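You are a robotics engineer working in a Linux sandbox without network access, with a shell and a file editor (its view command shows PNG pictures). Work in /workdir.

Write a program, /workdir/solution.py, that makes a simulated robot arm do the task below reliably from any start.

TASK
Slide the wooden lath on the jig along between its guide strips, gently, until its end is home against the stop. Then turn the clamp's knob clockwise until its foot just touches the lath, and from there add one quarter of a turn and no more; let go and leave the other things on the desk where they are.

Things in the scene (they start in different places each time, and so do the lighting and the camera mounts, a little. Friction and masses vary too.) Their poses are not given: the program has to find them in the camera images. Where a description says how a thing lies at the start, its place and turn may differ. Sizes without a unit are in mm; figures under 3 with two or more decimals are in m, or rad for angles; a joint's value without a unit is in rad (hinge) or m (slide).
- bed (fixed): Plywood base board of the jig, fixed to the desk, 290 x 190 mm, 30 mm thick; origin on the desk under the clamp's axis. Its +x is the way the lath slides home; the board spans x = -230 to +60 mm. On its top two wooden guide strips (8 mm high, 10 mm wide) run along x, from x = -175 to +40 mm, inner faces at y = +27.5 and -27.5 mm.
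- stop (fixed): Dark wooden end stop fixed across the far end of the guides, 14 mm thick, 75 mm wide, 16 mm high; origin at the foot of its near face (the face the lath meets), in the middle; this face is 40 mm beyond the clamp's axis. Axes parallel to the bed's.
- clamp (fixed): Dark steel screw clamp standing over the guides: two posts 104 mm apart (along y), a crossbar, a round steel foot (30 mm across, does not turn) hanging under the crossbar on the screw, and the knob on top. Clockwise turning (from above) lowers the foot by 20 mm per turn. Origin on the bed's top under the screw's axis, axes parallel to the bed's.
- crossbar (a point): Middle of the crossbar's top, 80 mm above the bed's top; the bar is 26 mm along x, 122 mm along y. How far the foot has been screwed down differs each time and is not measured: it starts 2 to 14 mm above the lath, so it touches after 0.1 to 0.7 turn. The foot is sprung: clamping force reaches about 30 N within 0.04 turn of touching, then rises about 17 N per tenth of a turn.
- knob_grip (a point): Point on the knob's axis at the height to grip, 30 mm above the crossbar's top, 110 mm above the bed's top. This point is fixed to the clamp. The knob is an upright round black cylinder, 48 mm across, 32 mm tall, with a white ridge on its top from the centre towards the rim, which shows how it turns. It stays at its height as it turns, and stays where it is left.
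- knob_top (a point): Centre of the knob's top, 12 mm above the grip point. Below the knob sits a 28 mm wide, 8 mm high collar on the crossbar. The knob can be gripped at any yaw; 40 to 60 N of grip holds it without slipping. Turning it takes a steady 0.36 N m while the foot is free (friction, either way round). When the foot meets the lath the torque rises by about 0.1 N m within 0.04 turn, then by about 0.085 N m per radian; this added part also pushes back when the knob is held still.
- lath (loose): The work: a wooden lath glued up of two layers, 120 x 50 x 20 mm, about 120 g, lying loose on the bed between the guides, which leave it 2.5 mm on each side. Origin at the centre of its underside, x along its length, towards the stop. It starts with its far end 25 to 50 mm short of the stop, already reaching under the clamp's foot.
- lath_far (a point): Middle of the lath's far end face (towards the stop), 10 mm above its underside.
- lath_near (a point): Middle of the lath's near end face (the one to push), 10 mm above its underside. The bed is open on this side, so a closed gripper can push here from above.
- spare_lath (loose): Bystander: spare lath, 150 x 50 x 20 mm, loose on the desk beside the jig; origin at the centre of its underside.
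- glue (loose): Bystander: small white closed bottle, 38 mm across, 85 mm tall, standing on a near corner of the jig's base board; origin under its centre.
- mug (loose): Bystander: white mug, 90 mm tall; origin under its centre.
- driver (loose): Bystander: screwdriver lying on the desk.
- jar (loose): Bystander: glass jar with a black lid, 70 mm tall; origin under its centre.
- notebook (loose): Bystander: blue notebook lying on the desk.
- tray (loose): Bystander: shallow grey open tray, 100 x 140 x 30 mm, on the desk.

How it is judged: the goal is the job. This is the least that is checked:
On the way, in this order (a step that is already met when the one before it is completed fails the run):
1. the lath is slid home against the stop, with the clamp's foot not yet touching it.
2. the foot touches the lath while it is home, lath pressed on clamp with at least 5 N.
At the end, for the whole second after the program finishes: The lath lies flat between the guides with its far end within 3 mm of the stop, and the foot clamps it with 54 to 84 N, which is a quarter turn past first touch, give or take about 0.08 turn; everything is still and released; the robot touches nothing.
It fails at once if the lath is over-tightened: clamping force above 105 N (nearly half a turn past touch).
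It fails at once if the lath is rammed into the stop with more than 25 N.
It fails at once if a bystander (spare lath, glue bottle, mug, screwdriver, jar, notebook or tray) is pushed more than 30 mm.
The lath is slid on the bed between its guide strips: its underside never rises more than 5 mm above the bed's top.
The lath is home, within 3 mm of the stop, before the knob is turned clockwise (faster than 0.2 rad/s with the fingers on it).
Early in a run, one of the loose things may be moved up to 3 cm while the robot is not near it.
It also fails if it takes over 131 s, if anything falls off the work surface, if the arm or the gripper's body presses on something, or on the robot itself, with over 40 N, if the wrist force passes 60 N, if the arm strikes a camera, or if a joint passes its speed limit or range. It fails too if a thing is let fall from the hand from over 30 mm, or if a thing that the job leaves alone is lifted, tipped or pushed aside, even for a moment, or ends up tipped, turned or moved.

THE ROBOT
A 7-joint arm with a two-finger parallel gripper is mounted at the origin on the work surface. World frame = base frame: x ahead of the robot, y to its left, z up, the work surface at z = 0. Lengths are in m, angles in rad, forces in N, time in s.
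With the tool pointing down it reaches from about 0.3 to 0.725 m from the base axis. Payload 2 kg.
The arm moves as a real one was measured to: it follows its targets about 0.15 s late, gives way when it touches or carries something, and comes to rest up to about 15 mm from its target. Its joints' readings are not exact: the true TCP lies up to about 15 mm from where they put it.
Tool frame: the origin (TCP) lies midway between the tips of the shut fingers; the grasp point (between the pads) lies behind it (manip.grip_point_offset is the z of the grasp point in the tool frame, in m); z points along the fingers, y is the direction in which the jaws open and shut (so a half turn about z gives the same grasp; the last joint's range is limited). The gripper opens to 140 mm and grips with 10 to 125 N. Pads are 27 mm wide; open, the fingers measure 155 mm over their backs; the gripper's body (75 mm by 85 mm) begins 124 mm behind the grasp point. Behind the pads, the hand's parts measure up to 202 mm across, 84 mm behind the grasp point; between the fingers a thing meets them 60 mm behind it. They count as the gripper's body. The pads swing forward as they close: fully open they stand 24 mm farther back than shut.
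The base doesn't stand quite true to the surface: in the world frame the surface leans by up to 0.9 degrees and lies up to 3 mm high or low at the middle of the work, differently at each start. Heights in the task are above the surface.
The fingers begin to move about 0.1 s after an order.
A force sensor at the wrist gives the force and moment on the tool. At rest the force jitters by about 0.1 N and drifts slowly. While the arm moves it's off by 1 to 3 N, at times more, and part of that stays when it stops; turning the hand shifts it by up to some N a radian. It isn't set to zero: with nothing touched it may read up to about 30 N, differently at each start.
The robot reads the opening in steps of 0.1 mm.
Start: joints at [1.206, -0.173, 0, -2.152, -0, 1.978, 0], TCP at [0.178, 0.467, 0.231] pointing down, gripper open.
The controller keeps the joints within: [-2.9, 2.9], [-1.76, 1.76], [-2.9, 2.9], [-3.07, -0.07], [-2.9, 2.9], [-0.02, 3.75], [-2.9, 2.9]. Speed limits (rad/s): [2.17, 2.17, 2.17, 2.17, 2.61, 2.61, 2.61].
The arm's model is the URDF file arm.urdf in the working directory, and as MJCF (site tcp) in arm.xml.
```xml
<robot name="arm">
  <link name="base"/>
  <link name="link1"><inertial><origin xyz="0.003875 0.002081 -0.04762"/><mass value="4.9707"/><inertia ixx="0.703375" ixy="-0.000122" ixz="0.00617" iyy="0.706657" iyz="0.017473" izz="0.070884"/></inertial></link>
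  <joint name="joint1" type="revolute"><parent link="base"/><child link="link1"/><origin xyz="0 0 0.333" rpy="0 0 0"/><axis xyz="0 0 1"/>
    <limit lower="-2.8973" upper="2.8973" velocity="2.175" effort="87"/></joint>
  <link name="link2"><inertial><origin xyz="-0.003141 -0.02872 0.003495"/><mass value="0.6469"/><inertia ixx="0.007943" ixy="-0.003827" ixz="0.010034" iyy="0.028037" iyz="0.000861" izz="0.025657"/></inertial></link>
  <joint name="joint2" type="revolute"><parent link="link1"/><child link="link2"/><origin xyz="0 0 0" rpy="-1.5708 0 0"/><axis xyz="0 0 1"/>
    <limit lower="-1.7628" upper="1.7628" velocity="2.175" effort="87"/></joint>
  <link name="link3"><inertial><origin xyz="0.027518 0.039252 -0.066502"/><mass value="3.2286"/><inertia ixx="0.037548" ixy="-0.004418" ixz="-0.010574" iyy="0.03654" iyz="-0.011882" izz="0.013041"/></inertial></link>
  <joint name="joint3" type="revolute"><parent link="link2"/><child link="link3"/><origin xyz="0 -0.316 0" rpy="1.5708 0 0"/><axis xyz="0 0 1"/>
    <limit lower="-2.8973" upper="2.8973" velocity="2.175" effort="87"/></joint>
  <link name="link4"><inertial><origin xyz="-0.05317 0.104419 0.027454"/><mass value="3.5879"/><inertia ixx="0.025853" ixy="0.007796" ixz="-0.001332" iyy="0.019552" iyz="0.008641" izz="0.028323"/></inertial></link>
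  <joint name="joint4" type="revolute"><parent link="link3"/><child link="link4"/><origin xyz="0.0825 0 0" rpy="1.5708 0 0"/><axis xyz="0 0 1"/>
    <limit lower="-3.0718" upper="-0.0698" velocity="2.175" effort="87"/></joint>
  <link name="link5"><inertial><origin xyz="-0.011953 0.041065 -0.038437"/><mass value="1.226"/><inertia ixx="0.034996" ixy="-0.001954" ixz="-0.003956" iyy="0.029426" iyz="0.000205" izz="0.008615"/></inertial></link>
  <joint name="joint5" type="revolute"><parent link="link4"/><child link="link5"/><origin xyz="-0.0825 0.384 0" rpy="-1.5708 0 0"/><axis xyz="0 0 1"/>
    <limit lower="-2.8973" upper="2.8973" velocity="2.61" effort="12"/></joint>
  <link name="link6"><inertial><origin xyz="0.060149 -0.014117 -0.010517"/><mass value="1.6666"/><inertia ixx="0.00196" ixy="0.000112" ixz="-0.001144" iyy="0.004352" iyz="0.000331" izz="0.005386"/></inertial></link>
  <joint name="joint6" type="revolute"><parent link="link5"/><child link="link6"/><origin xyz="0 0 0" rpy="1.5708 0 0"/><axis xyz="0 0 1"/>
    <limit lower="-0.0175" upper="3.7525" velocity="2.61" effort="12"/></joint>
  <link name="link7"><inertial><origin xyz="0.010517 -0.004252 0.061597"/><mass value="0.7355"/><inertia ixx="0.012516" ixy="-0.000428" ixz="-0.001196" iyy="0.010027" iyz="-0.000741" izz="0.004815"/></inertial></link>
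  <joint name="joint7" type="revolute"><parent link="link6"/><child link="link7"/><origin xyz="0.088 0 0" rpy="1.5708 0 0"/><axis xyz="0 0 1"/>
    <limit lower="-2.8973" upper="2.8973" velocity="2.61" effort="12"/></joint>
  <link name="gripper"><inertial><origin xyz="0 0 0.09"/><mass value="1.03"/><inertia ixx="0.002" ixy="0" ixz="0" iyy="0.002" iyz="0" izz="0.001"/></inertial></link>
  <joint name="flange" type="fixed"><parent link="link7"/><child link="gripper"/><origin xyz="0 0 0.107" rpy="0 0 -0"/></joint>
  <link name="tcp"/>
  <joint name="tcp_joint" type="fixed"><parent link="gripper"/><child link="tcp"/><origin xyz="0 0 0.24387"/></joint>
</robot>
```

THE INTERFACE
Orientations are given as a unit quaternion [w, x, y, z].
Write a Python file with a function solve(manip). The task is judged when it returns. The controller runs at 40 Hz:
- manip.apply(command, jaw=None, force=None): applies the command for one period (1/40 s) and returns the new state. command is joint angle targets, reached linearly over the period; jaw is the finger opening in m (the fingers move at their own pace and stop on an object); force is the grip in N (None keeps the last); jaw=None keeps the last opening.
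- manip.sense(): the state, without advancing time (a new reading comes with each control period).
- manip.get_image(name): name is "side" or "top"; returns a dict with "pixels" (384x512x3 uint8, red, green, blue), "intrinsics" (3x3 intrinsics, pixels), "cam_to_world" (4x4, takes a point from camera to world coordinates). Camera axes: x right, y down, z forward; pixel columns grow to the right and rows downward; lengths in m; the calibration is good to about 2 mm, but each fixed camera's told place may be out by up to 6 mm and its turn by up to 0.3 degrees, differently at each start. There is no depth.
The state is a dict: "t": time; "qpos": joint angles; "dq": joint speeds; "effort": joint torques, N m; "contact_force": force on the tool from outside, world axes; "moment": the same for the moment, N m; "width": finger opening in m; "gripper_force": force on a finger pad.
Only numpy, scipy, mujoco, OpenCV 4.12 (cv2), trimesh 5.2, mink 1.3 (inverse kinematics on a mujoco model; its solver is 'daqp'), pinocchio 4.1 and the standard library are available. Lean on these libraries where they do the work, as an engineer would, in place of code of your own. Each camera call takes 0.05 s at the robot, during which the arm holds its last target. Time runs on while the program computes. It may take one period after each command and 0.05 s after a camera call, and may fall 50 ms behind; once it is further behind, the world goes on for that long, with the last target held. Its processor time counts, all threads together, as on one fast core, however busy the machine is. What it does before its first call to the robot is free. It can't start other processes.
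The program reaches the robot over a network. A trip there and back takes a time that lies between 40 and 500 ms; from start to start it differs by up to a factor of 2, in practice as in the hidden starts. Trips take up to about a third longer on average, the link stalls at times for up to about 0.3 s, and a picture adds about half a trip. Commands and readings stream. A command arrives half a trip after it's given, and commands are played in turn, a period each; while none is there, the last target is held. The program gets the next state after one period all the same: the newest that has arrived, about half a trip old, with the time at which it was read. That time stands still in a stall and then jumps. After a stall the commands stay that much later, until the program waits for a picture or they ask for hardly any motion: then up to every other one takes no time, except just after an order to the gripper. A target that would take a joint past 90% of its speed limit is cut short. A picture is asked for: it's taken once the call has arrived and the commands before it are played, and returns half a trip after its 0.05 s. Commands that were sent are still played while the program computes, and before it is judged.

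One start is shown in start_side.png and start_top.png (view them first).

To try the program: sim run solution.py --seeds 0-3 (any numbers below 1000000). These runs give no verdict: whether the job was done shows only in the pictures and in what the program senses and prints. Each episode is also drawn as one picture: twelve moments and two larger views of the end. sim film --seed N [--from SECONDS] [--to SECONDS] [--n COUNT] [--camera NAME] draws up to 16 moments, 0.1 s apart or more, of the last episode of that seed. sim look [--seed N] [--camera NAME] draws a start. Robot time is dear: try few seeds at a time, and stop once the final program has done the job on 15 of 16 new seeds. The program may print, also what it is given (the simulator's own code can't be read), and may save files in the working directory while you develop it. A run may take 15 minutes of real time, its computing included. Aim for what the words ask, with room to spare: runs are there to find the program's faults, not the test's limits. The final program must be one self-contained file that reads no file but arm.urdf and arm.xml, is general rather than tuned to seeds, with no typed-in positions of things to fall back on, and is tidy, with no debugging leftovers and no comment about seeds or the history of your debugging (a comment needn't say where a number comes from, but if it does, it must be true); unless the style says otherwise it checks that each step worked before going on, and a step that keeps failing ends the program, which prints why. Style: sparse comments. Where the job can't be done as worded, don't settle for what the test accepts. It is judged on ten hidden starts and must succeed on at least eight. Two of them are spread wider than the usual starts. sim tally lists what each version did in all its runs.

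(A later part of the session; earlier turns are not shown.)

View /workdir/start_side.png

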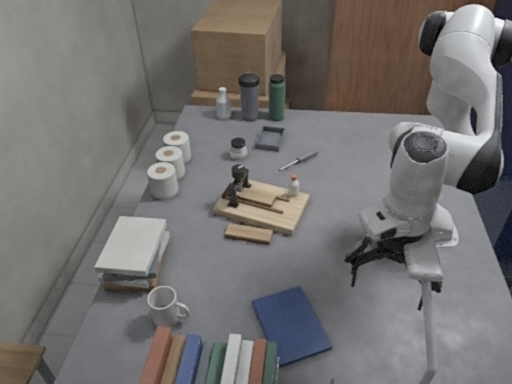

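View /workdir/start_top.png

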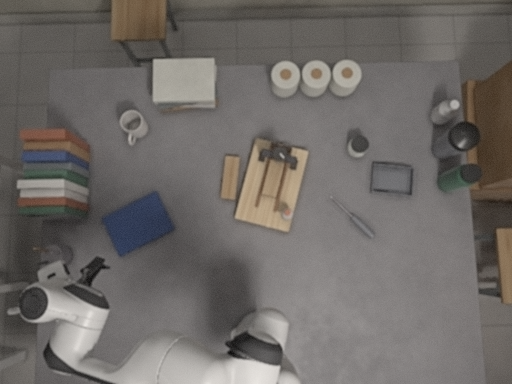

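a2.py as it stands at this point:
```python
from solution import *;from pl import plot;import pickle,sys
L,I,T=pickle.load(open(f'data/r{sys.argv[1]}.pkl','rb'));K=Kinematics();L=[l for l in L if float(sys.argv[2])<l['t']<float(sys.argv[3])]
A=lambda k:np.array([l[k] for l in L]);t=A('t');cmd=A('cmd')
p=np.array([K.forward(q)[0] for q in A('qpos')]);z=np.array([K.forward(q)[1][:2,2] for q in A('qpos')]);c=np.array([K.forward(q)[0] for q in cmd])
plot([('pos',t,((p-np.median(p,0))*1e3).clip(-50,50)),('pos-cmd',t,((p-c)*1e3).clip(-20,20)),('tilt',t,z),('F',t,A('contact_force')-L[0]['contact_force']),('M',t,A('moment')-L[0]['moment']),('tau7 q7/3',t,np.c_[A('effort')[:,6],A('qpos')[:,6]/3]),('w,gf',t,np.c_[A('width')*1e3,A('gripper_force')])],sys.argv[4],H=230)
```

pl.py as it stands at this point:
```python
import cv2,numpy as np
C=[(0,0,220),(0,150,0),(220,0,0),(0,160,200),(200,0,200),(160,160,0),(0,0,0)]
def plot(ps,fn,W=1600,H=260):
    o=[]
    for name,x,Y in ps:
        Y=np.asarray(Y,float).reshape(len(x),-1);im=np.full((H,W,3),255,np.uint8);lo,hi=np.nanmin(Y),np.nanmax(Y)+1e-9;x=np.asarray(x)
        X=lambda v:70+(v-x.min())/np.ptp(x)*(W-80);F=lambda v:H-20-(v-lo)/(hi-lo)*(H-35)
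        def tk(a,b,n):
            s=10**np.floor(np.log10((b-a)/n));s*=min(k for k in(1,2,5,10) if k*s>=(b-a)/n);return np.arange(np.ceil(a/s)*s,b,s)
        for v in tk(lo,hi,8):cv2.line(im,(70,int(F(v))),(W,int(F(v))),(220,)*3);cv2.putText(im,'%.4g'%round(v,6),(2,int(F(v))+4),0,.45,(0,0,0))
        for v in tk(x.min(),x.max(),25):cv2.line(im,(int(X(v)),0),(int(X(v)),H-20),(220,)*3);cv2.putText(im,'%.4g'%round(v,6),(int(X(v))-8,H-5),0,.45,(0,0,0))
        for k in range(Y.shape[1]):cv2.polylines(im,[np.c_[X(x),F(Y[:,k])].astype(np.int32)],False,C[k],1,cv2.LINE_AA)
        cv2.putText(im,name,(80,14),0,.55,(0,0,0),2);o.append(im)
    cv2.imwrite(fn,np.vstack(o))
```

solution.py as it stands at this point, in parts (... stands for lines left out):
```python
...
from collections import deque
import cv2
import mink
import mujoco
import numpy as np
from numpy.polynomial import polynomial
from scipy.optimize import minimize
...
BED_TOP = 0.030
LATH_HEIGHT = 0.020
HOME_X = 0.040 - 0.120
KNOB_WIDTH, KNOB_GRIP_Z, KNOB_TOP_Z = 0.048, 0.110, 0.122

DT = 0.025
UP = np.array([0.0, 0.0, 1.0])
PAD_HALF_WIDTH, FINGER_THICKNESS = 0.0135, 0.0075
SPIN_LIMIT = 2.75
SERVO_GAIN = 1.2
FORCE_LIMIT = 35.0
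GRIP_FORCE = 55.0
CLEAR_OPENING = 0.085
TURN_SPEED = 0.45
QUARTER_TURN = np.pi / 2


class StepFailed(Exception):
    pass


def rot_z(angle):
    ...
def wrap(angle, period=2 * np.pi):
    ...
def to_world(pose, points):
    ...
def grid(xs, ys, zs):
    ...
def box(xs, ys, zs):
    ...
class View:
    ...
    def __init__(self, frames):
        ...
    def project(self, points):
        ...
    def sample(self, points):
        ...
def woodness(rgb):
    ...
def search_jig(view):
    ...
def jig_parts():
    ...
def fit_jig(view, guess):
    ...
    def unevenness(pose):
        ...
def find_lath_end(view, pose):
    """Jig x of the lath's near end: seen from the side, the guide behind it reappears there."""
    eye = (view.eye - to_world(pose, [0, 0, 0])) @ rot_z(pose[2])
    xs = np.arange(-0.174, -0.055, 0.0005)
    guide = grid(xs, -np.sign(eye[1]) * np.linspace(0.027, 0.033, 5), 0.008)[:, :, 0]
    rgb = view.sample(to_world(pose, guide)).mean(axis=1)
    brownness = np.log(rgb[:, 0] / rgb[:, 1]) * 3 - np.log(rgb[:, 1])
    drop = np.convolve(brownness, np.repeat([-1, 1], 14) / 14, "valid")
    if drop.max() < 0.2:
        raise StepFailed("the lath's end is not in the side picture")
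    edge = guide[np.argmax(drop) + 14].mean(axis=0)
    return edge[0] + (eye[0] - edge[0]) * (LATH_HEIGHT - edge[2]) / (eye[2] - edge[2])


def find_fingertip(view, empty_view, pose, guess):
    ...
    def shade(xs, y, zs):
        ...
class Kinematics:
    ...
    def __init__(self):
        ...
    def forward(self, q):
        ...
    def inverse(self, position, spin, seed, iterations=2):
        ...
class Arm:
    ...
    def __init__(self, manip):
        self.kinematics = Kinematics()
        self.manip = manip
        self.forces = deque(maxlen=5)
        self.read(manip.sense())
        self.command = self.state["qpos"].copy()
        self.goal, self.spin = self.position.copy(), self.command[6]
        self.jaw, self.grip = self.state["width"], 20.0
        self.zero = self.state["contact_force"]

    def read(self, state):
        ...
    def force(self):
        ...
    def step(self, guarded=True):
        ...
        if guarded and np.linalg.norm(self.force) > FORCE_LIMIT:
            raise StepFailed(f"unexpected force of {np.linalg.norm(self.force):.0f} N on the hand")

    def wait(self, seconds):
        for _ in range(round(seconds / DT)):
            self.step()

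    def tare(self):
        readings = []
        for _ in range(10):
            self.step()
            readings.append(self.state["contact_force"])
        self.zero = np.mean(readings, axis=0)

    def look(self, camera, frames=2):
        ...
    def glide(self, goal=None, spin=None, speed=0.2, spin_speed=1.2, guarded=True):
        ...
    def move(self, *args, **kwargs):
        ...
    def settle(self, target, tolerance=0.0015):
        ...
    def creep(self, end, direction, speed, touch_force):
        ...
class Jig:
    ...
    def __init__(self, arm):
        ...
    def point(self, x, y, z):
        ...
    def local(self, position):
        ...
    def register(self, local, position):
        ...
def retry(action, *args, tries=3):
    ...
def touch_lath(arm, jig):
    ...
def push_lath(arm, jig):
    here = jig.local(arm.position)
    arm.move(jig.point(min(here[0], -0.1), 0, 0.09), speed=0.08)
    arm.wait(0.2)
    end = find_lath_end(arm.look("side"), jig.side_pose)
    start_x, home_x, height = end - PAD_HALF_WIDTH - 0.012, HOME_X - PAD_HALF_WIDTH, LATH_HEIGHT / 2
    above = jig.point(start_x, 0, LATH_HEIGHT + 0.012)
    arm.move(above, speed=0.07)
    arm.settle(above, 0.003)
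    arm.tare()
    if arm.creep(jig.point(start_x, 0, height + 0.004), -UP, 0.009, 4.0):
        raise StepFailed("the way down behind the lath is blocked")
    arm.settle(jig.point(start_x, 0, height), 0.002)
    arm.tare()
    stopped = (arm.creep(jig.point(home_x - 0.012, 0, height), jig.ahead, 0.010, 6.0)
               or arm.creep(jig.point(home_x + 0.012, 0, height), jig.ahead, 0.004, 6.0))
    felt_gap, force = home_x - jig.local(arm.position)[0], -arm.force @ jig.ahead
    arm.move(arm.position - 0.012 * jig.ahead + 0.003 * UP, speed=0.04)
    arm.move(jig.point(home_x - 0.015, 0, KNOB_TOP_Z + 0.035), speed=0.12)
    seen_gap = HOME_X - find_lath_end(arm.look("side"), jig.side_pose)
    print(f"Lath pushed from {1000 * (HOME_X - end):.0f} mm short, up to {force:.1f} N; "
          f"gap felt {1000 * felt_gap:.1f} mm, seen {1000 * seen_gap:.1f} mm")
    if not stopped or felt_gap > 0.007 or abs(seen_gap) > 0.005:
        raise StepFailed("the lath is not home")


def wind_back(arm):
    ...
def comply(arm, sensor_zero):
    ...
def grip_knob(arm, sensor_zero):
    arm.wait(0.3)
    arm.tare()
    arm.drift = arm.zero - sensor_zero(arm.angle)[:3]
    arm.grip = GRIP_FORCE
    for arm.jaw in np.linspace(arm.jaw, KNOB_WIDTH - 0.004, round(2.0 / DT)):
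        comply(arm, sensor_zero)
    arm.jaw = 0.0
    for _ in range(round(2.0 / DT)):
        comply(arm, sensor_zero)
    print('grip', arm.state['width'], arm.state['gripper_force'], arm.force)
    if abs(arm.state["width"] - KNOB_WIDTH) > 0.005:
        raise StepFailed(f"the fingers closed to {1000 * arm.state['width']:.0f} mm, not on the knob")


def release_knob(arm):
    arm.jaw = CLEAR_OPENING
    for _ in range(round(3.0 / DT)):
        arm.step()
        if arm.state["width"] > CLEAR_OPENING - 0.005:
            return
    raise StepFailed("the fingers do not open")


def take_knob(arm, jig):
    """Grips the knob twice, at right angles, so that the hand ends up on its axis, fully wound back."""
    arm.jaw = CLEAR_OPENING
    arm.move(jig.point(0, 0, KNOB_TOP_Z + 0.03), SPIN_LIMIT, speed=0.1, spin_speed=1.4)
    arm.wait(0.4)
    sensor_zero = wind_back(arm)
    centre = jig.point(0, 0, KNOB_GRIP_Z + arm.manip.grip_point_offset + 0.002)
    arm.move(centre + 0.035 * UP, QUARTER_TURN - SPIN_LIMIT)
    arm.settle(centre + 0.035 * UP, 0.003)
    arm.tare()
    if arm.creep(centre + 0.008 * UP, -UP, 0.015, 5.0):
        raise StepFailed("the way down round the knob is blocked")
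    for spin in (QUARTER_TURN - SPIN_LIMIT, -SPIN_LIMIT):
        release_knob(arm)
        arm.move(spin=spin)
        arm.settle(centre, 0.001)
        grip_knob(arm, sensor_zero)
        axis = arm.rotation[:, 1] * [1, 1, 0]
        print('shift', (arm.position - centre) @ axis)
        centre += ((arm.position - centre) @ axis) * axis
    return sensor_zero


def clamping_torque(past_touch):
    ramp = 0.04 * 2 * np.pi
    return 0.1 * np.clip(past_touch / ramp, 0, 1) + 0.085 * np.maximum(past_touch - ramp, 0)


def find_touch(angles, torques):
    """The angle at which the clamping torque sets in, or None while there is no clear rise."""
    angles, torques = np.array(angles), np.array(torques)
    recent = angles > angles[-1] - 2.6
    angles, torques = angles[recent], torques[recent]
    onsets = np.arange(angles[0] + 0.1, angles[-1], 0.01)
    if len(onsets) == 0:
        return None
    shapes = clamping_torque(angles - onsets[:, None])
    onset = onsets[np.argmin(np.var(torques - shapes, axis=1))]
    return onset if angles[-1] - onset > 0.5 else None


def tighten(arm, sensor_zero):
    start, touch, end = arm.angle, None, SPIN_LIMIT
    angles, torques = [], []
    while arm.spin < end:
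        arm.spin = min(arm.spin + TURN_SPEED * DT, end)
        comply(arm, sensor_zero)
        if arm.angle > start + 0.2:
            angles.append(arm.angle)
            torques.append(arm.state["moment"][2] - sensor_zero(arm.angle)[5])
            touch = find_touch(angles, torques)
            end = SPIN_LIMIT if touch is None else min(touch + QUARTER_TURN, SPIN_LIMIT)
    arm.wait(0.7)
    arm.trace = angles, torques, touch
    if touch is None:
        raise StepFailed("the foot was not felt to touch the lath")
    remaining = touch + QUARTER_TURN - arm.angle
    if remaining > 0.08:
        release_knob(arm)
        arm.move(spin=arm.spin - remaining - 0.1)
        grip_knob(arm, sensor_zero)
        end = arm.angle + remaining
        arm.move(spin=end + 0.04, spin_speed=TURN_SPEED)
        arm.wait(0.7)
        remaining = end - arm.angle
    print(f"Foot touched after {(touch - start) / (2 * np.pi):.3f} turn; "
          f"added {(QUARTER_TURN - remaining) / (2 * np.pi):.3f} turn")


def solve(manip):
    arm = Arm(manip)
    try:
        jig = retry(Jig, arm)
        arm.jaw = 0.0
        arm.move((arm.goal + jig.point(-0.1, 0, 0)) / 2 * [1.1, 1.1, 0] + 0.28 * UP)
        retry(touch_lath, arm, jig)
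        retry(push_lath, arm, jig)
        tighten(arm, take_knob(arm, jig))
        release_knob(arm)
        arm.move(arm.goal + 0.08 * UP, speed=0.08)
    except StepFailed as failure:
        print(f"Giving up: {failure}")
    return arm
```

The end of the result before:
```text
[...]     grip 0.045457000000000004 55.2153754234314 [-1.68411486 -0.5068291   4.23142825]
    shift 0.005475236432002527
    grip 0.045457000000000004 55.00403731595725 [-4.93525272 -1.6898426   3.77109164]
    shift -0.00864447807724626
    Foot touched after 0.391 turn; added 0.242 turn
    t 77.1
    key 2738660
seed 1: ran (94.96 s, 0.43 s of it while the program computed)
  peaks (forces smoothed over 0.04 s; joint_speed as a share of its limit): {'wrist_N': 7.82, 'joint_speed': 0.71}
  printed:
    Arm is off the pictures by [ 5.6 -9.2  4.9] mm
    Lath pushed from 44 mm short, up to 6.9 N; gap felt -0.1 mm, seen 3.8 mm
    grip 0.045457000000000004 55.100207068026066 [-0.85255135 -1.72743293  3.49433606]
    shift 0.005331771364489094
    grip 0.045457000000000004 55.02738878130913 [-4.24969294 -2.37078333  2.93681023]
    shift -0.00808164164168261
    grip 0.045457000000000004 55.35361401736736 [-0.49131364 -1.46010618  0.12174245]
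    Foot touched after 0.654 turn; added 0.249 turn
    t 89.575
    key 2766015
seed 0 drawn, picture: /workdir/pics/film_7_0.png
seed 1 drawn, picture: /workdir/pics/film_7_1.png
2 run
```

```bash
cd /workdir; python a2.py 2738660 6 78 a.png;python a2.py 2766015 6 90 c.png; cat > a3.py <<'E'
from solution import *;from pl import plot;import pickle,sys
rows=[];ps=[]
for k in sys.argv[1:]:
    L,I,T=pickle.load(open(f'data/r{k}.pkl','rb'))
    V=[View([I[i][2],I[i+1][2]]) for i in range(0,len(I),2)];tp=fit_jig(V[0],search_jig(V[0]));sp=fit_jig(V[1],tp)
    c=V[1].project(to_world(sp,[-.07,0,.04])).astype(int);r=[]
    for v in V[2:6]:
        im=cv2.resize(v.rgb,None,fx=6,fy=6,interpolation=cv2.INTER_CUBIC)
        for x in [box([-.08,.04],[-.025,.025],.02),box([-.175,.04],[.0275,.0375],.008)]: cv2.polylines(im,[cv2.convexHull(np.rint((v.project(to_world(sp,x))+.5)*6-.5).astype(np.int32))],True,(0,255,0))
        r.append(im[c[1]*6-240:c[1]*6+160,c[0]*6-240:c[0]*6+240])
    rows.append(np.hstack(r))
    if T and T[2] is not None:
        a,t=np.array(T[0]),np.array(T[1]);m=clamping_torque(a-T[2]);ps.append((k,a,np.c_[t,m+np.mean((t-m)[-200:])]))
plot(ps,'b.png',W=1920,H=220)
cv2.imwrite('b.png',np.vstack([np.vstack(rows)[...,::-1].clip(0,255).astype(np.uint8),cv2.imread('b.png')]))
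E
python a3.py 2738660 2766015
```

View /workdir/a.png

View /workdir/b.png

View /workdir/pics/film_7_1.png

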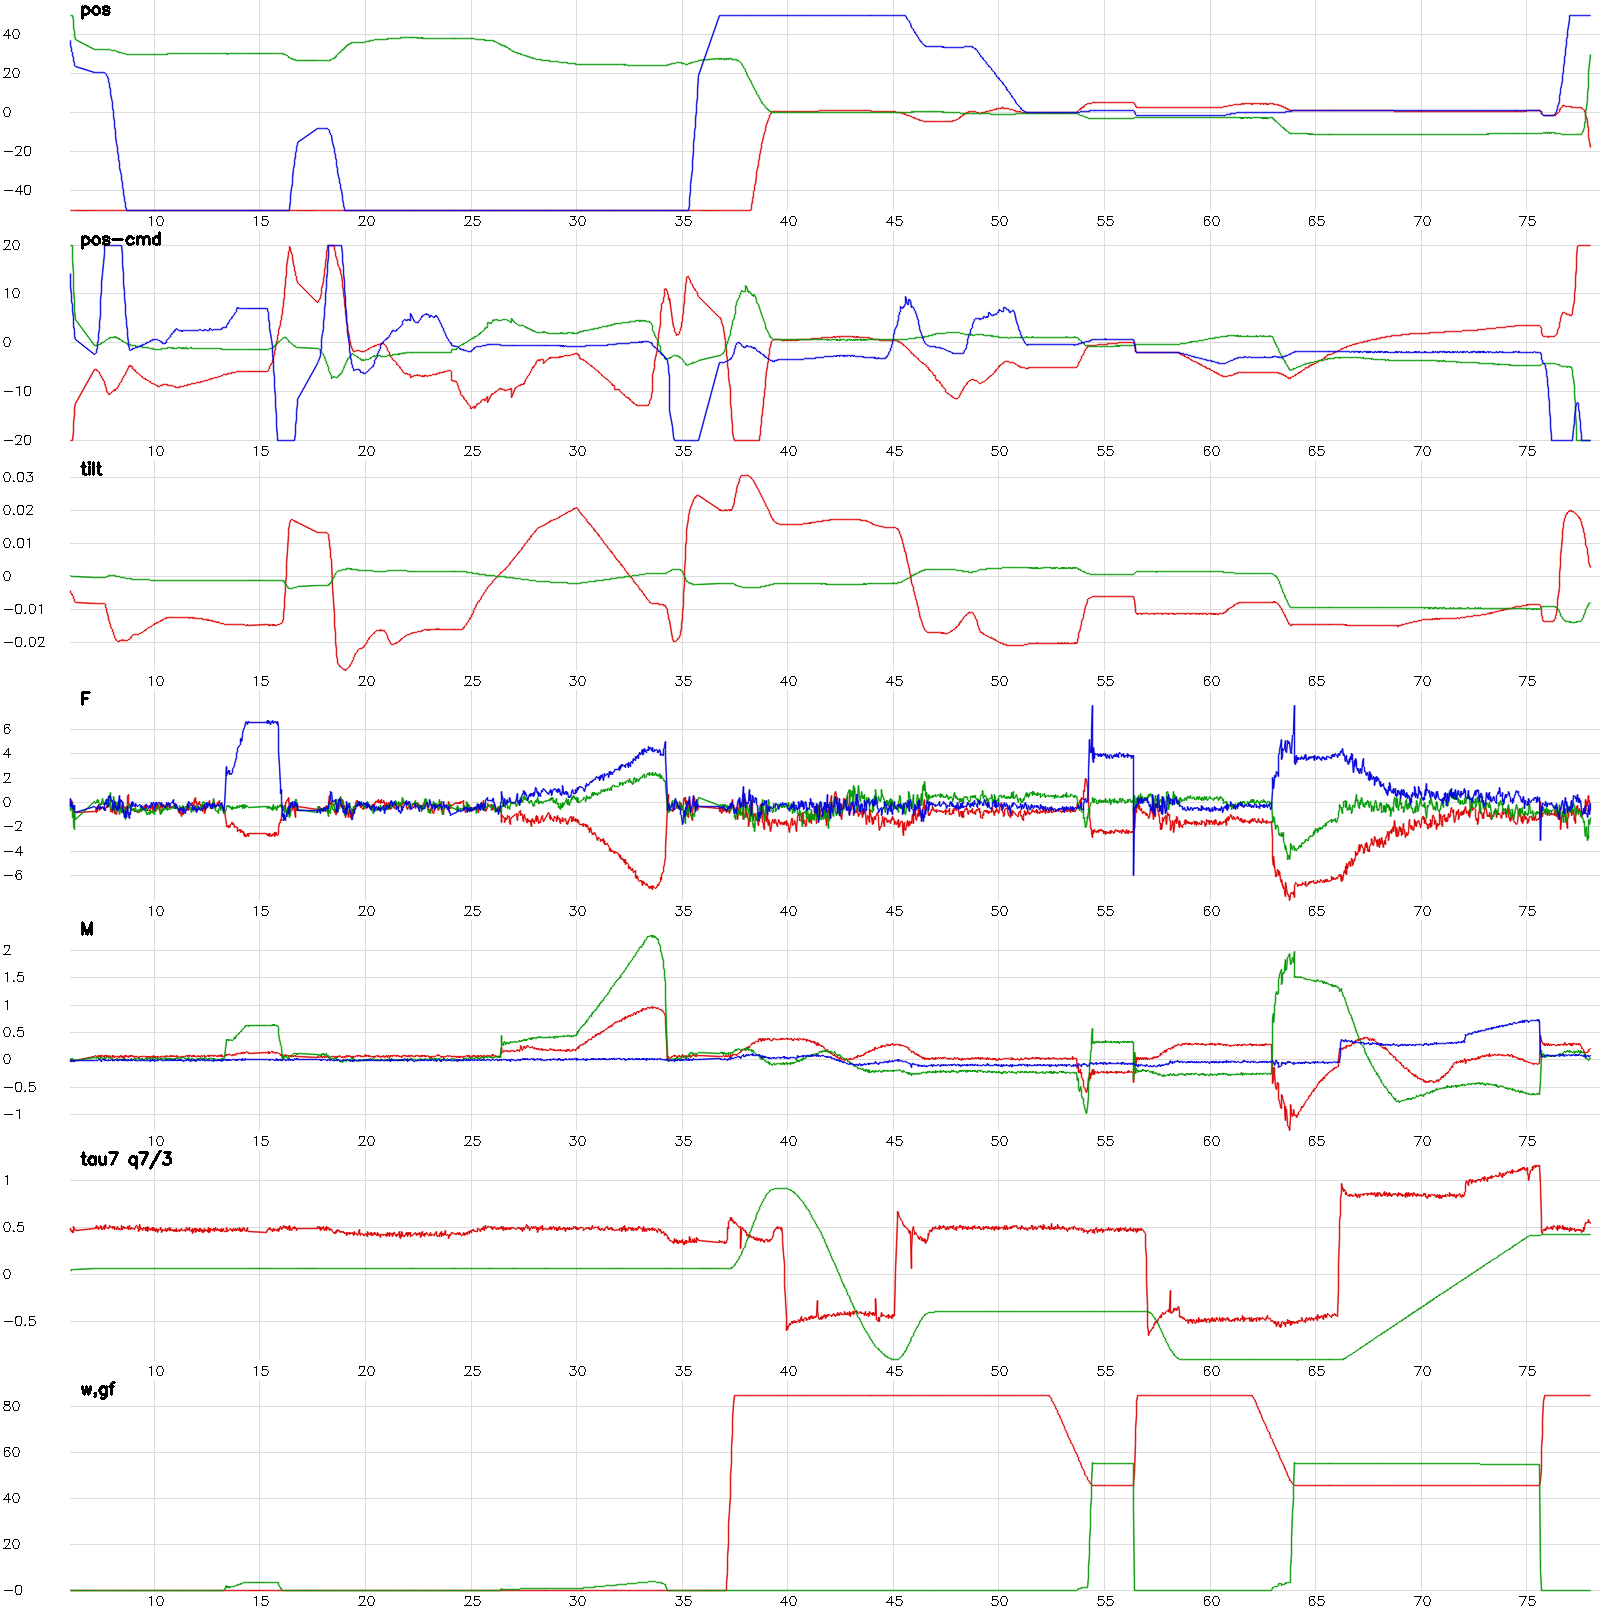

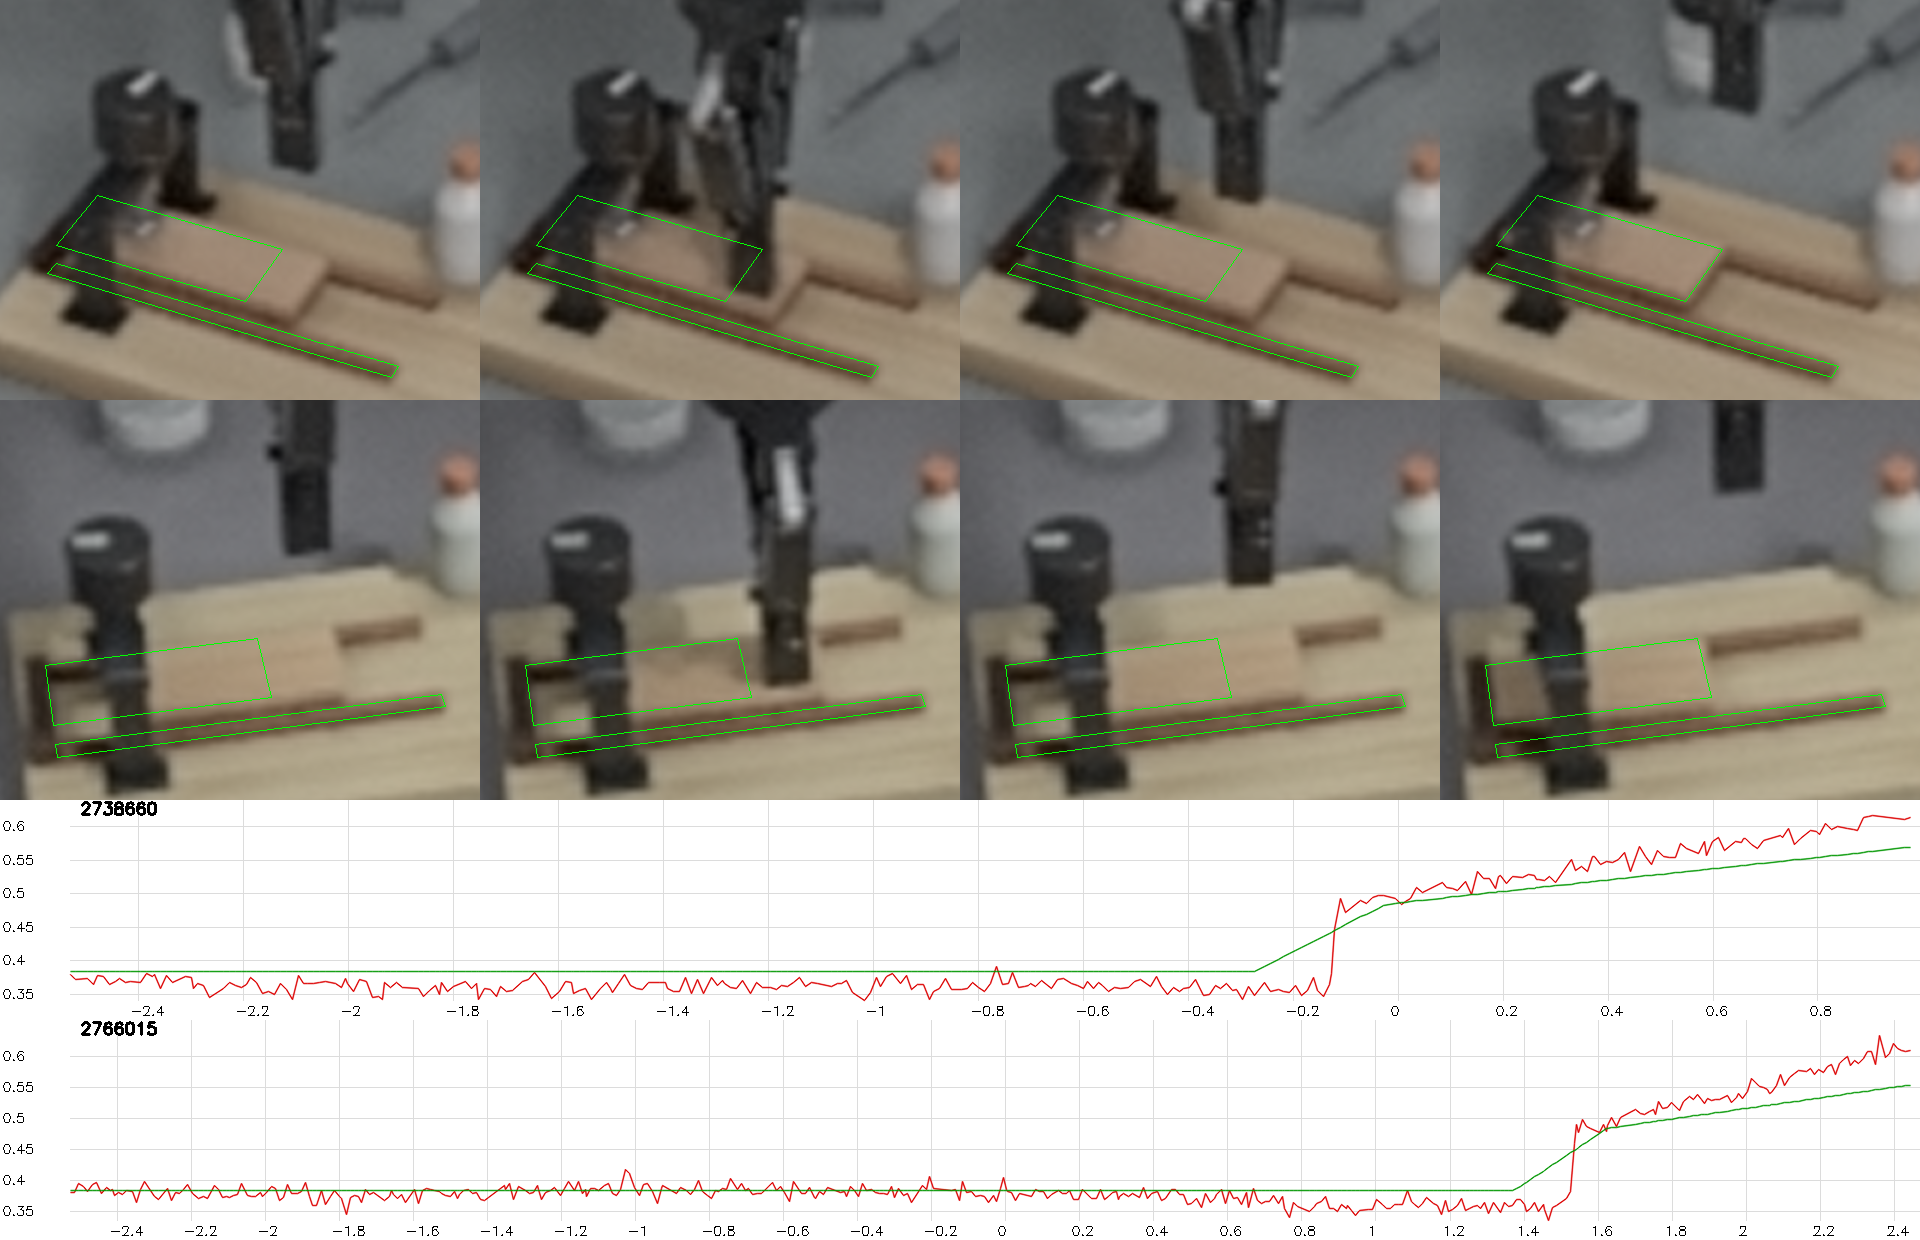

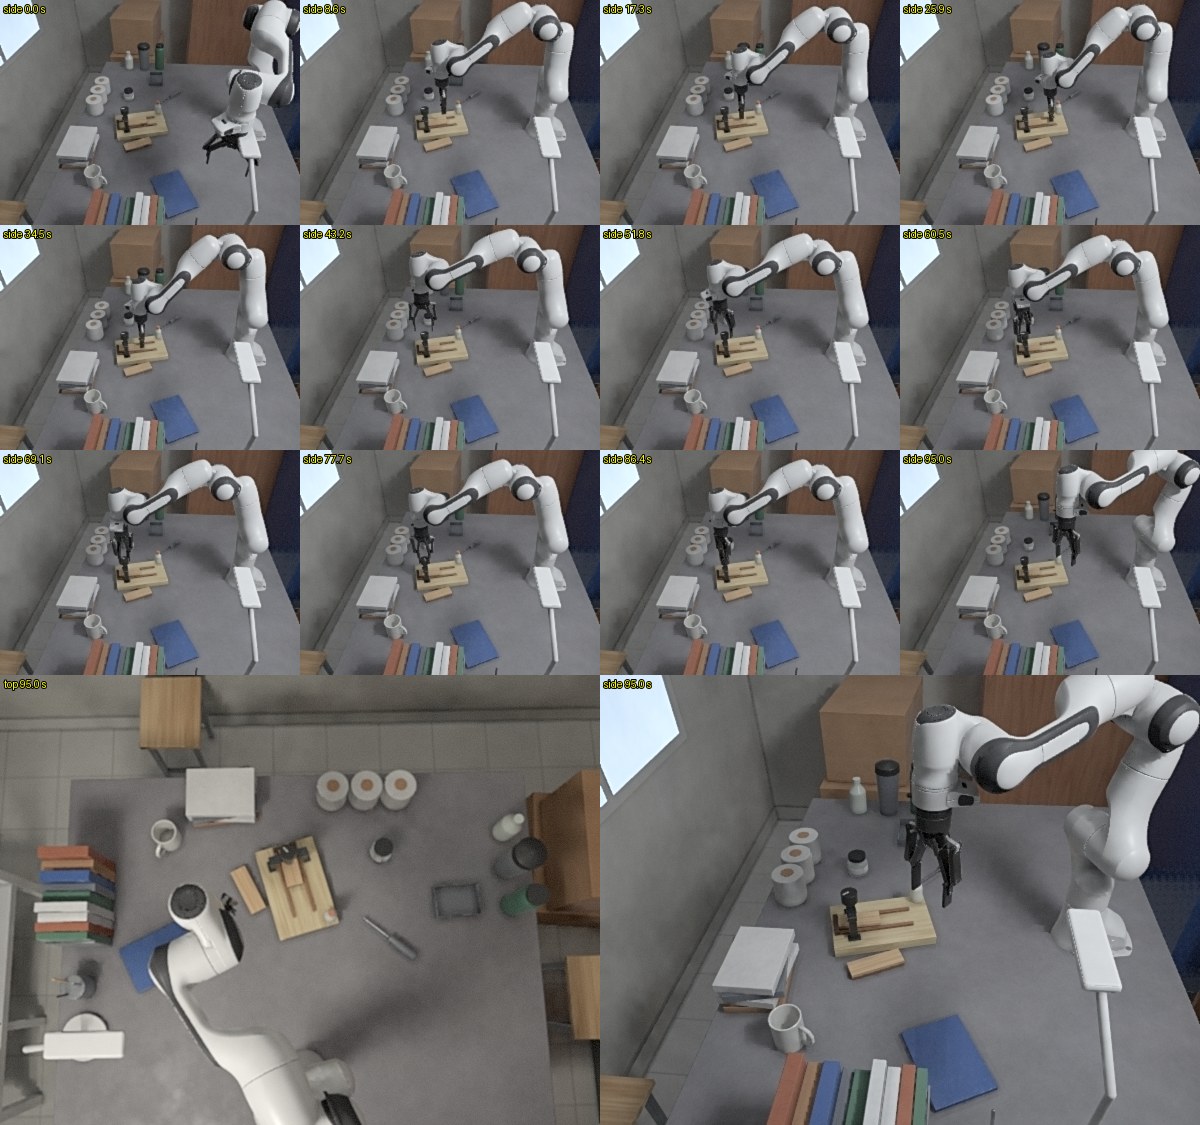

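```bash
cd /workdir; cat > e2_.py <<'E'

_t=tighten
def tighten(arm,sz):
    _t(arm,sz);R=[];s0=arm.spin
    for tgt,v in((s0-2.0,.45),(s0,.45),(s0-2.0,.45),(s0,.2)):
        for arm.spin in np.linspace(arm.spin,tgt,int(abs(tgt-arm.spin)/v/DT)).tolist()+[tgt]*40:
            comply(arm,sz);R.append((arm.angle,arm.state['moment'][2]-sz(arm.angle)[5],arm.state['effort'][6]))
    np.save('data/hy.npy',R)
E
cat solution.py e2_.py wrap_.py > e2.py; cp data/r2738660.pkl data/r1.pkl; sim run e2.py --seeds 0; cat > a4.py <<'E'
from solution import *;import pickle,sys
def ridge(v,p):
    s=np.arange(-.03,.0301,.0005);im=v.sample(to_world(p,grid(s,s,.124)));g=im.min(-1);X,Y=np.meshgrid(s,s,indexing='ij');g=g*(np.hypot(X,Y)<.025)
    w=np.maximum(g-(g.max()*.45+.55*np.median(g[g>0])),0);n,l=cv2.connectedComponents((w>0).astype(np.uint8));w=w*(l==l.flat[w.argmax()]);P=np.c_[X.ravel(),Y.ravel()];c=np.average(P,0,w.ravel());e=np.linalg.eigh(np.cov(P.T,aweights=w.ravel()))[1][:,1];e*=np.sign(e@c)
    return np.array([np.arctan2(c[1],c[0]),np.arctan2(e[1],e[0])])
for k in sys.argv[1:]:
    L,I,T=pickle.load(open(f'data/r{k}.pkl','rb'));tops=[i[2] for i in I if i[0]=='top'];a,b=View(tops[:2]),View(tops[-2:]);p=fit_jig(a,search_jig(a))
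    q=np.array([l['qpos'][6] for l in L]);g=np.array([l['gripper_force']>30 and l['width']>.03 for l in L]);tot=np.sum(np.diff(q)*g[1:])
    print(k,'hand turned',tot.round(3),'knob minus hand',wrap(ridge(a,p)-ridge(b,p)-tot).round(3))
E
python a4.py 1 2766015 2738660; python -c "
from pl import *
R=np.load('data/hy.npy');plot([('Mz',R[:,0],R[:,1]),('tau',R[:,0],R[:,2])],'a.png',H=600)"
```

View /workdir/a.png

```text
seed 0: ran (109.72 s, 0.46 s of it while the program computed)
  peaks (forces smoothed over 0.04 s; joint_speed as a share of its limit): {'wrist_N': 9.28, 'joint_speed': 0.69}
  printed:
    Arm is off the pictures by [ 1.  -6.5  8.2] mm
    Lath pushed from 31 mm short, up to 6.9 N; gap felt -5.0 mm, seen 2.4 mm
    grip 0.045457000000000004 55.2153754234314 [-1.68411486 -0.5068291   4.23142825]
    shift 0.005475236432002527
    grip 0.045457000000000004 55.00403731595725 [-4.93525272 -1.6898426   3.77109164]
    shift -0.00864447807724626
    Foot touched after 0.391 turn; added 0.242 turn
    t 104.375
    key 2738660
seed 0 drawn, picture: /workdir/pics/film_8_0.png
1 run
1 hand turned 3.983 knob minus hand [ 0.23  -0.048]
2766015 hand turned 5.676 knob minus hand [0.029 0.005]
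2738660 hand turned 3.983 knob minus hand [ 0.229 -0.037]
```

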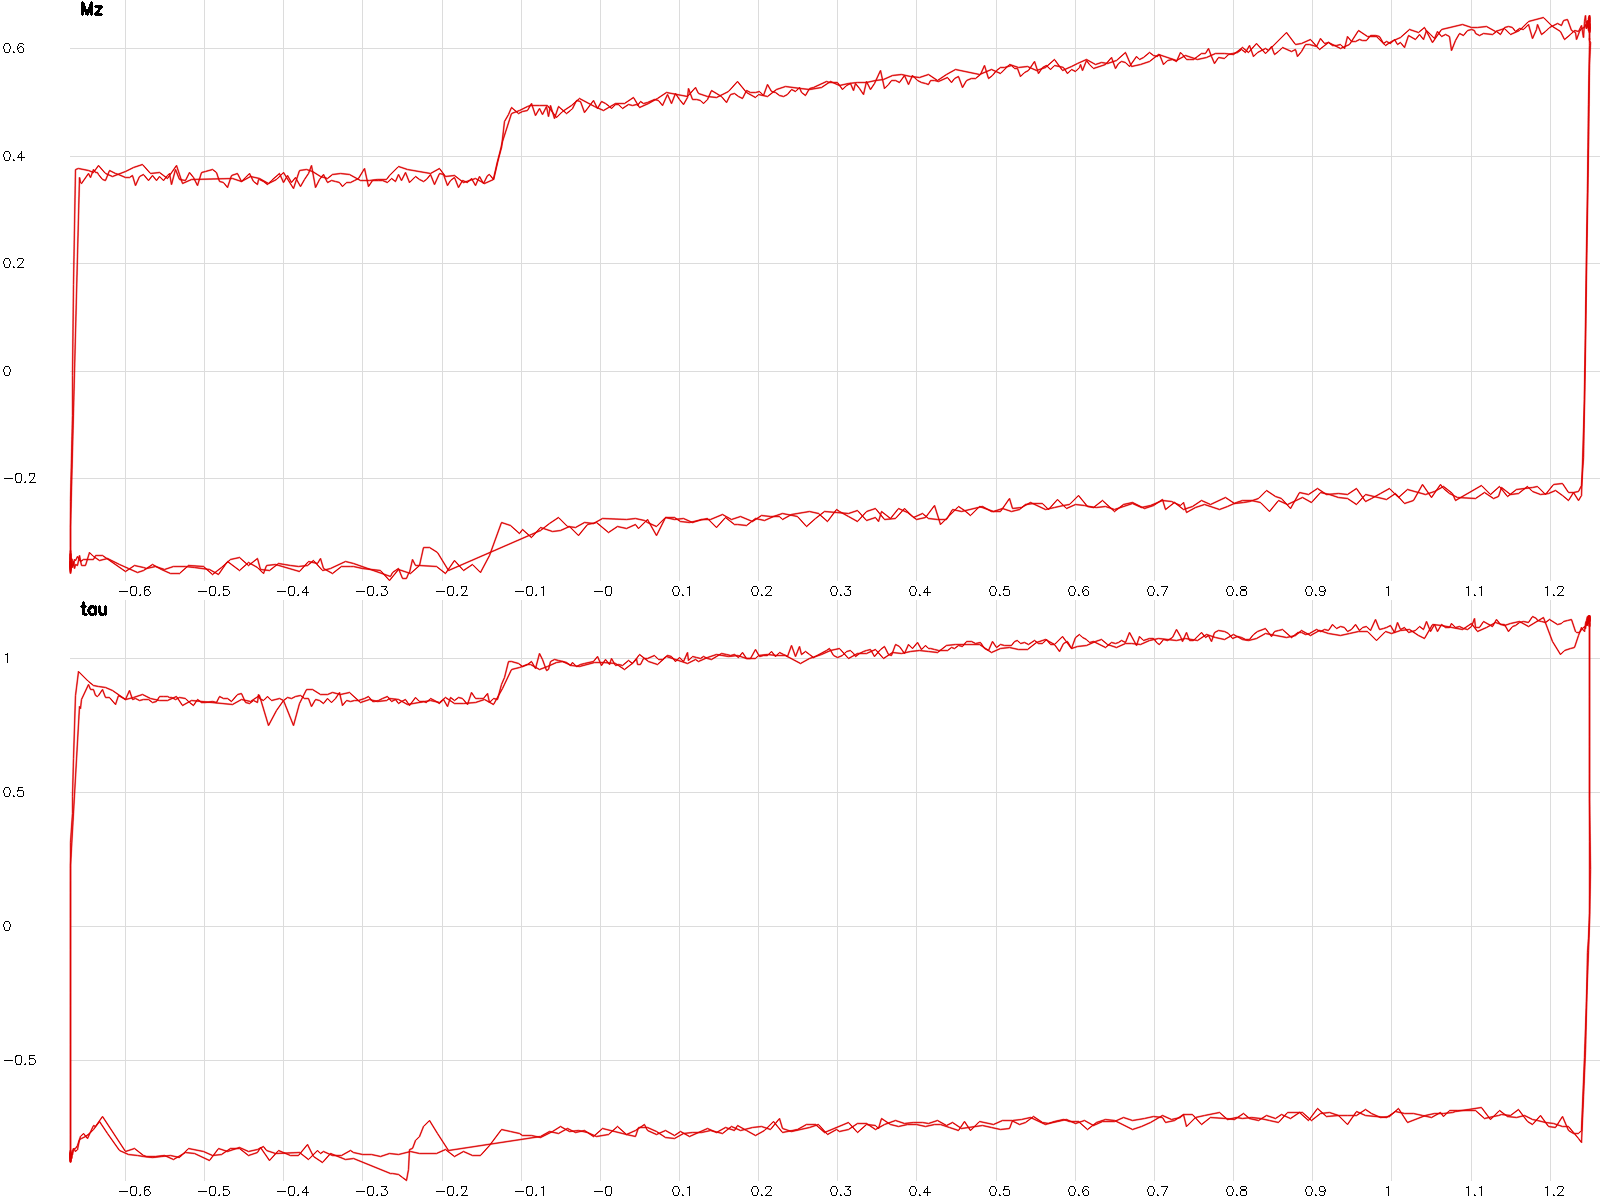

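```bash
cd /workdir; rm data/r1.pkl; python - <<'E'
s=open('solution.py').read()
def rep(a,b):
    global s
    assert s.count(a)==1,a
    s=s.replace(a,b)
rep('''    drop = np.convolve(brownness, np.repeat([-1, 1], 14) / 14, "valid")
''','''    step = np.repeat([-1, 1], 14) / 14
    drop = np.convolve(brownness, step, "valid")
''')
rep('''    edge = guide[np.argmax(drop) + 14].mean(axis=0)
''','''    brightening = np.convolve(rgb[:, 1] ** 2.2, -step, "valid") * (drop > 0.5 * drop.max())
    edge = guide[np.argmax(brightening) + 14].mean(axis=0)
''')
rep("arm.move(arm.position - 0.012 * jig.ahead + 0.003 * UP, speed=0.04)","arm.move(arm.goal - ((arm.goal - arm.position) @ jig.ahead + 0.014) * jig.ahead, speed=0.04)\n    arm.wait(0.2)")
rep("    print('grip', arm.state['width'], arm.state['gripper_force'], arm.force)\n","")
rep("        print('shift', (arm.position - centre) @ axis)\n","")
rep("    return sensor_zero\n",'    print(f"Knob is {np.round(jig.local(centre)[:2] * 1000, 1)} mm from where it was expected")\n    return sensor_zero\n')
rep('''    arm.jaw = CLEAR_OPENING
    arm.move(jig''','''    release_knob(arm)
    arm.move(jig''')
rep('''        self.zero = self.state["contact_force"]
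''','''        self.zero, self.drift = self.state["contact_force"], np.zeros(3)
''')
s=s.replace('release_knob','open_fingers')
s=s[:s.index('def clamping_torque')]+'''def find_touch(angles, torques):
    """The angle at which the torque stepped up, or None while there is no clear step."""
    spacing, window = 0.005, 40
    even = np.arange(angles[0], angles[-1], spacing)
    if len(even) <= 2 * window:
        return None
    curve = np.interp(even, np.maximum.accumulate(angles), torques)
    rise = np.convolve(curve, np.repeat([1, -1], window) / window, "valid")
    return even[np.argmax(rise) + window] if rise.max() > TOUCH_TORQUE else None


def turn_to(arm, sensor_zero, angle):
    """Turns on to a measured angle, from below, making up for the wrist's give under load."""
    for _ in range(3):
        end = min(arm.spin + angle - arm.angle, SPIN_LIMIT)
        if end - arm.spin < 0.015:
            return
        while arm.spin < end:
            arm.spin = min(arm.spin + TURN_SPEED * DT, end)
            comply(arm, sensor_zero)
        arm.catch_up()


def tighten(arm, sensor_zero):
    def torque():
        return arm.state["moment"][2] - sensor_zero(arm.angle)[5]

    start, touch, end = arm.angle, None, SPIN_LIMIT
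    angles, torques = [], []
    while arm.spin < end:
        arm.spin = min(arm.spin + TURN_SPEED * DT, end)
        comply(arm, sensor_zero)
        if arm.angle > start + 0.1:
            angles.append(arm.angle)
            torques.append(torque())
            touch = find_touch(angles, torques)
            if touch is not None:
                end = min(touch + QUARTER_TURN, SPIN_LIMIT)
            elif np.median(torques[-20:]) > FREE_TORQUE + 0.28:
                raise StepFailed("the knob grew stiff without a clear first touch")
    arm.catch_up()
    if touch is None:
        raise StepFailed("the foot was not felt to touch the lath")

    remaining = touch + QUARTER_TURN - arm.angle
    if arm.spin + remaining > SPIN_LIMIT + 0.03:
        open_fingers(arm)
        arm.move(spin=arm.spin - remaining - 0.15)
        grip_knob(arm, sensor_zero)
    end = arm.angle + remaining
    turn_to(arm, sensor_zero, end)

    held = []
    for _ in range(12):
        arm.step()
        held.append(torque())
    rise = np.mean(held) - np.median(np.compress(np.less(angles, touch), torques)[-60:])
    print(f"Foot touched after {(touch - start) / (2 * np.pi):.3f} turn; added "
          f"{(QUARTER_TURN + arm.angle - end) / (2 * np.pi):.3f} turn; torque rose by {rise:.2f} N m")
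    if abs(arm.angle - end) > 0.15 or rise < 0.15:
        raise StepFailed("the knob did not follow through the quarter turn")


def withdraw(arm):
    if arm.state["width"] > 0.01:
        arm.jaw = CLEAR_OPENING
        for _ in range(round(0.8 / DT)):
            arm.step(guarded=False)
    arm.move(arm.position + 0.08 * UP, speed=0.08, guarded=False)
    for _ in range(round(0.6 / DT)):
        arm.step(guarded=False)


def solve(manip):
    arm = Arm(manip)
    try:
        jig = retry(Jig, arm)
        arm.jaw = 0.0
        midway = (arm.goal + jig.point(0, 0, 0)) / 2
        arm.move(np.r_[midway[:2], TRAVEL_HEIGHT])
        retry(touch_lath, arm, jig)
        retry(push_lath, arm, jig)
        tighten(arm, retry(take_knob, arm, jig, tries=2))
    except StepFailed as failure:
        print(f"Giving up: {failure}")
    withdraw(arm)
'''
rep("TURN_SPEED = 0.45\n","TURN_SPEED = 0.45\nFREE_TORQUE, TOUCH_TORQUE = 0.36, 0.065\n")
rep("SPIN_LIMIT = 2.75\n","TRAVEL_HEIGHT = 0.28\nSPIN_LIMIT = 2.75\n")
rep('''    def tare(self):''','''    def catch_up(self):
        """Waits by the robot's own clock, so that a stalled link can't leave the state stale."""
        self.wait(0.4)
        until = self.state["t"] + 0.5
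        self.wait(0.4)
        while self.state["t"] < until:
            self.step()

    def tare(self):''')
open('solution.py','w').write(s)
E
cat > a5.py <<'E'
from solution import *;import pickle,sys
r=[]
for k in sys.argv[1:]:
    L,I,T=pickle.load(open(f'data/r{k}.pkl','rb'))
    V=[View([I[i][2],I[i+1][2]]) for i in range(0,len(I),2)];tp=fit_jig(V[0],search_jig(V[0]));sp=fit_jig(V[1],tp)
    print(k,[round(1e3*(HOME_X-find_lath_end(V[i],sp)),1) for i in(1,2,4,5,-1)])
    o=[]
    for v,p in((V[0],tp),(V[-2],tp),(V[-1],sp)):
        s=v.sample(to_world(p,grid(np.linspace(.07,-.24,620),np.linspace(.1,-.1,300),.02)));s[300,::6]=(0,255,0);o.append(s)
    r.append(np.vstack(o))
cv2.imwrite('a.png',np.hstack(r)[...,::-1].clip(0,255).astype(np.uint8))
E
python a5.py 2738660 2766015; cat solution.py wrap_.py > dev.py; sim run dev.py --seeds 2-5
```

```text
2738660 [np.float64(28.6), np.float64(29.1), np.float64(29.1), np.float64(0.9), np.float64(1.4)]
2766015 [np.float64(42.8), np.float64(42.8), np.float64(42.3), np.float64(2.8), np.float64(2.8)]
seed 2: ran (87.08 s, 0.46 s of it while the program computed)
  peaks (forces smoothed over 0.04 s; joint_speed as a share of its limit): {'wrist_N': 9.64, 'joint_speed': 0.69}
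  printed:
    Arm is off the pictures by [-7.2 -7.4  5.1] mm
    Lath pushed from 37 mm short, up to 6.5 N; gap felt -5.6 mm, seen -1.9 mm
    Knob is [  3.3 -11.8] mm from where it was expected
    Foot touched after 0.397 turn; added 0.250 turn; torque rose by 0.29 N m
    t 81.875
    key 2629628
seed 3: ran (88.33 s, 0.39 s of it while the program computed)
  peaks (forces smoothed over 0.04 s; joint_speed as a share of its limit): {'wrist_N': 7.86, 'joint_speed': 0.7}
  printed:
    Arm is off the pictures by [2.9 0.1 4.1] mm
    Lath pushed from 36 mm short, up to 6.8 N; gap felt -3.9 mm, seen -3.0 mm
    Knob is [ 0.5 -6.2] mm from where it was expected
    Foot touched after 0.527 turn; added 0.250 turn; torque rose by 0.30 N m
    t 83.1667
    key 2555932
seed 4: ran (85.43 s, 0.43 s of it while the program computed)
  peaks (forces smoothed over 0.04 s; joint_speed as a share of its limit): {'wrist_N': 8.51, 'joint_speed': 0.69}
  printed:
    Arm is off the pictures by [ 5.3 -6.4  8.3] mm
    Lath pushed from 38 mm short, up to 6.8 N; gap felt -3.5 mm, seen -1.6 mm
    Knob is [ 2.7 -7.5] mm from where it was expected
    Foot touched after 0.412 turn; added 0.250 turn; torque rose by 0.28 N m
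    t 80.4167
    key 2716898
seed 5: ran (82.79 s, 0.44 s of it while the program computed)
  peaks (forces smoothed over 0.04 s; joint_speed as a share of its limit): {'wrist_N': 9.81, 'joint_speed': 0.69}
  printed:
    Arm is off the pictures by [ 1.5 -4.1  4.7] mm
    Lath pushed from 39 mm short, up to 6.7 N; gap felt -4.1 mm, seen -0.4 mm
    Knob is [ 2.8 -9.6] mm from where it was expected
    Foot touched after 0.226 turn; added 0.250 turn; torque rose by 0.28 N m
    t 78.0333
    key 2663450
seed 2 drawn, picture: /workdir/pics/film_12_2.png
seed 3 drawn, picture: /workdir/pics/film_12_3.png
seed 4 drawn, picture: /workdir/pics/film_12_4.png
seed 5 drawn, picture: /workdir/pics/film_12_5.png
4 run
```

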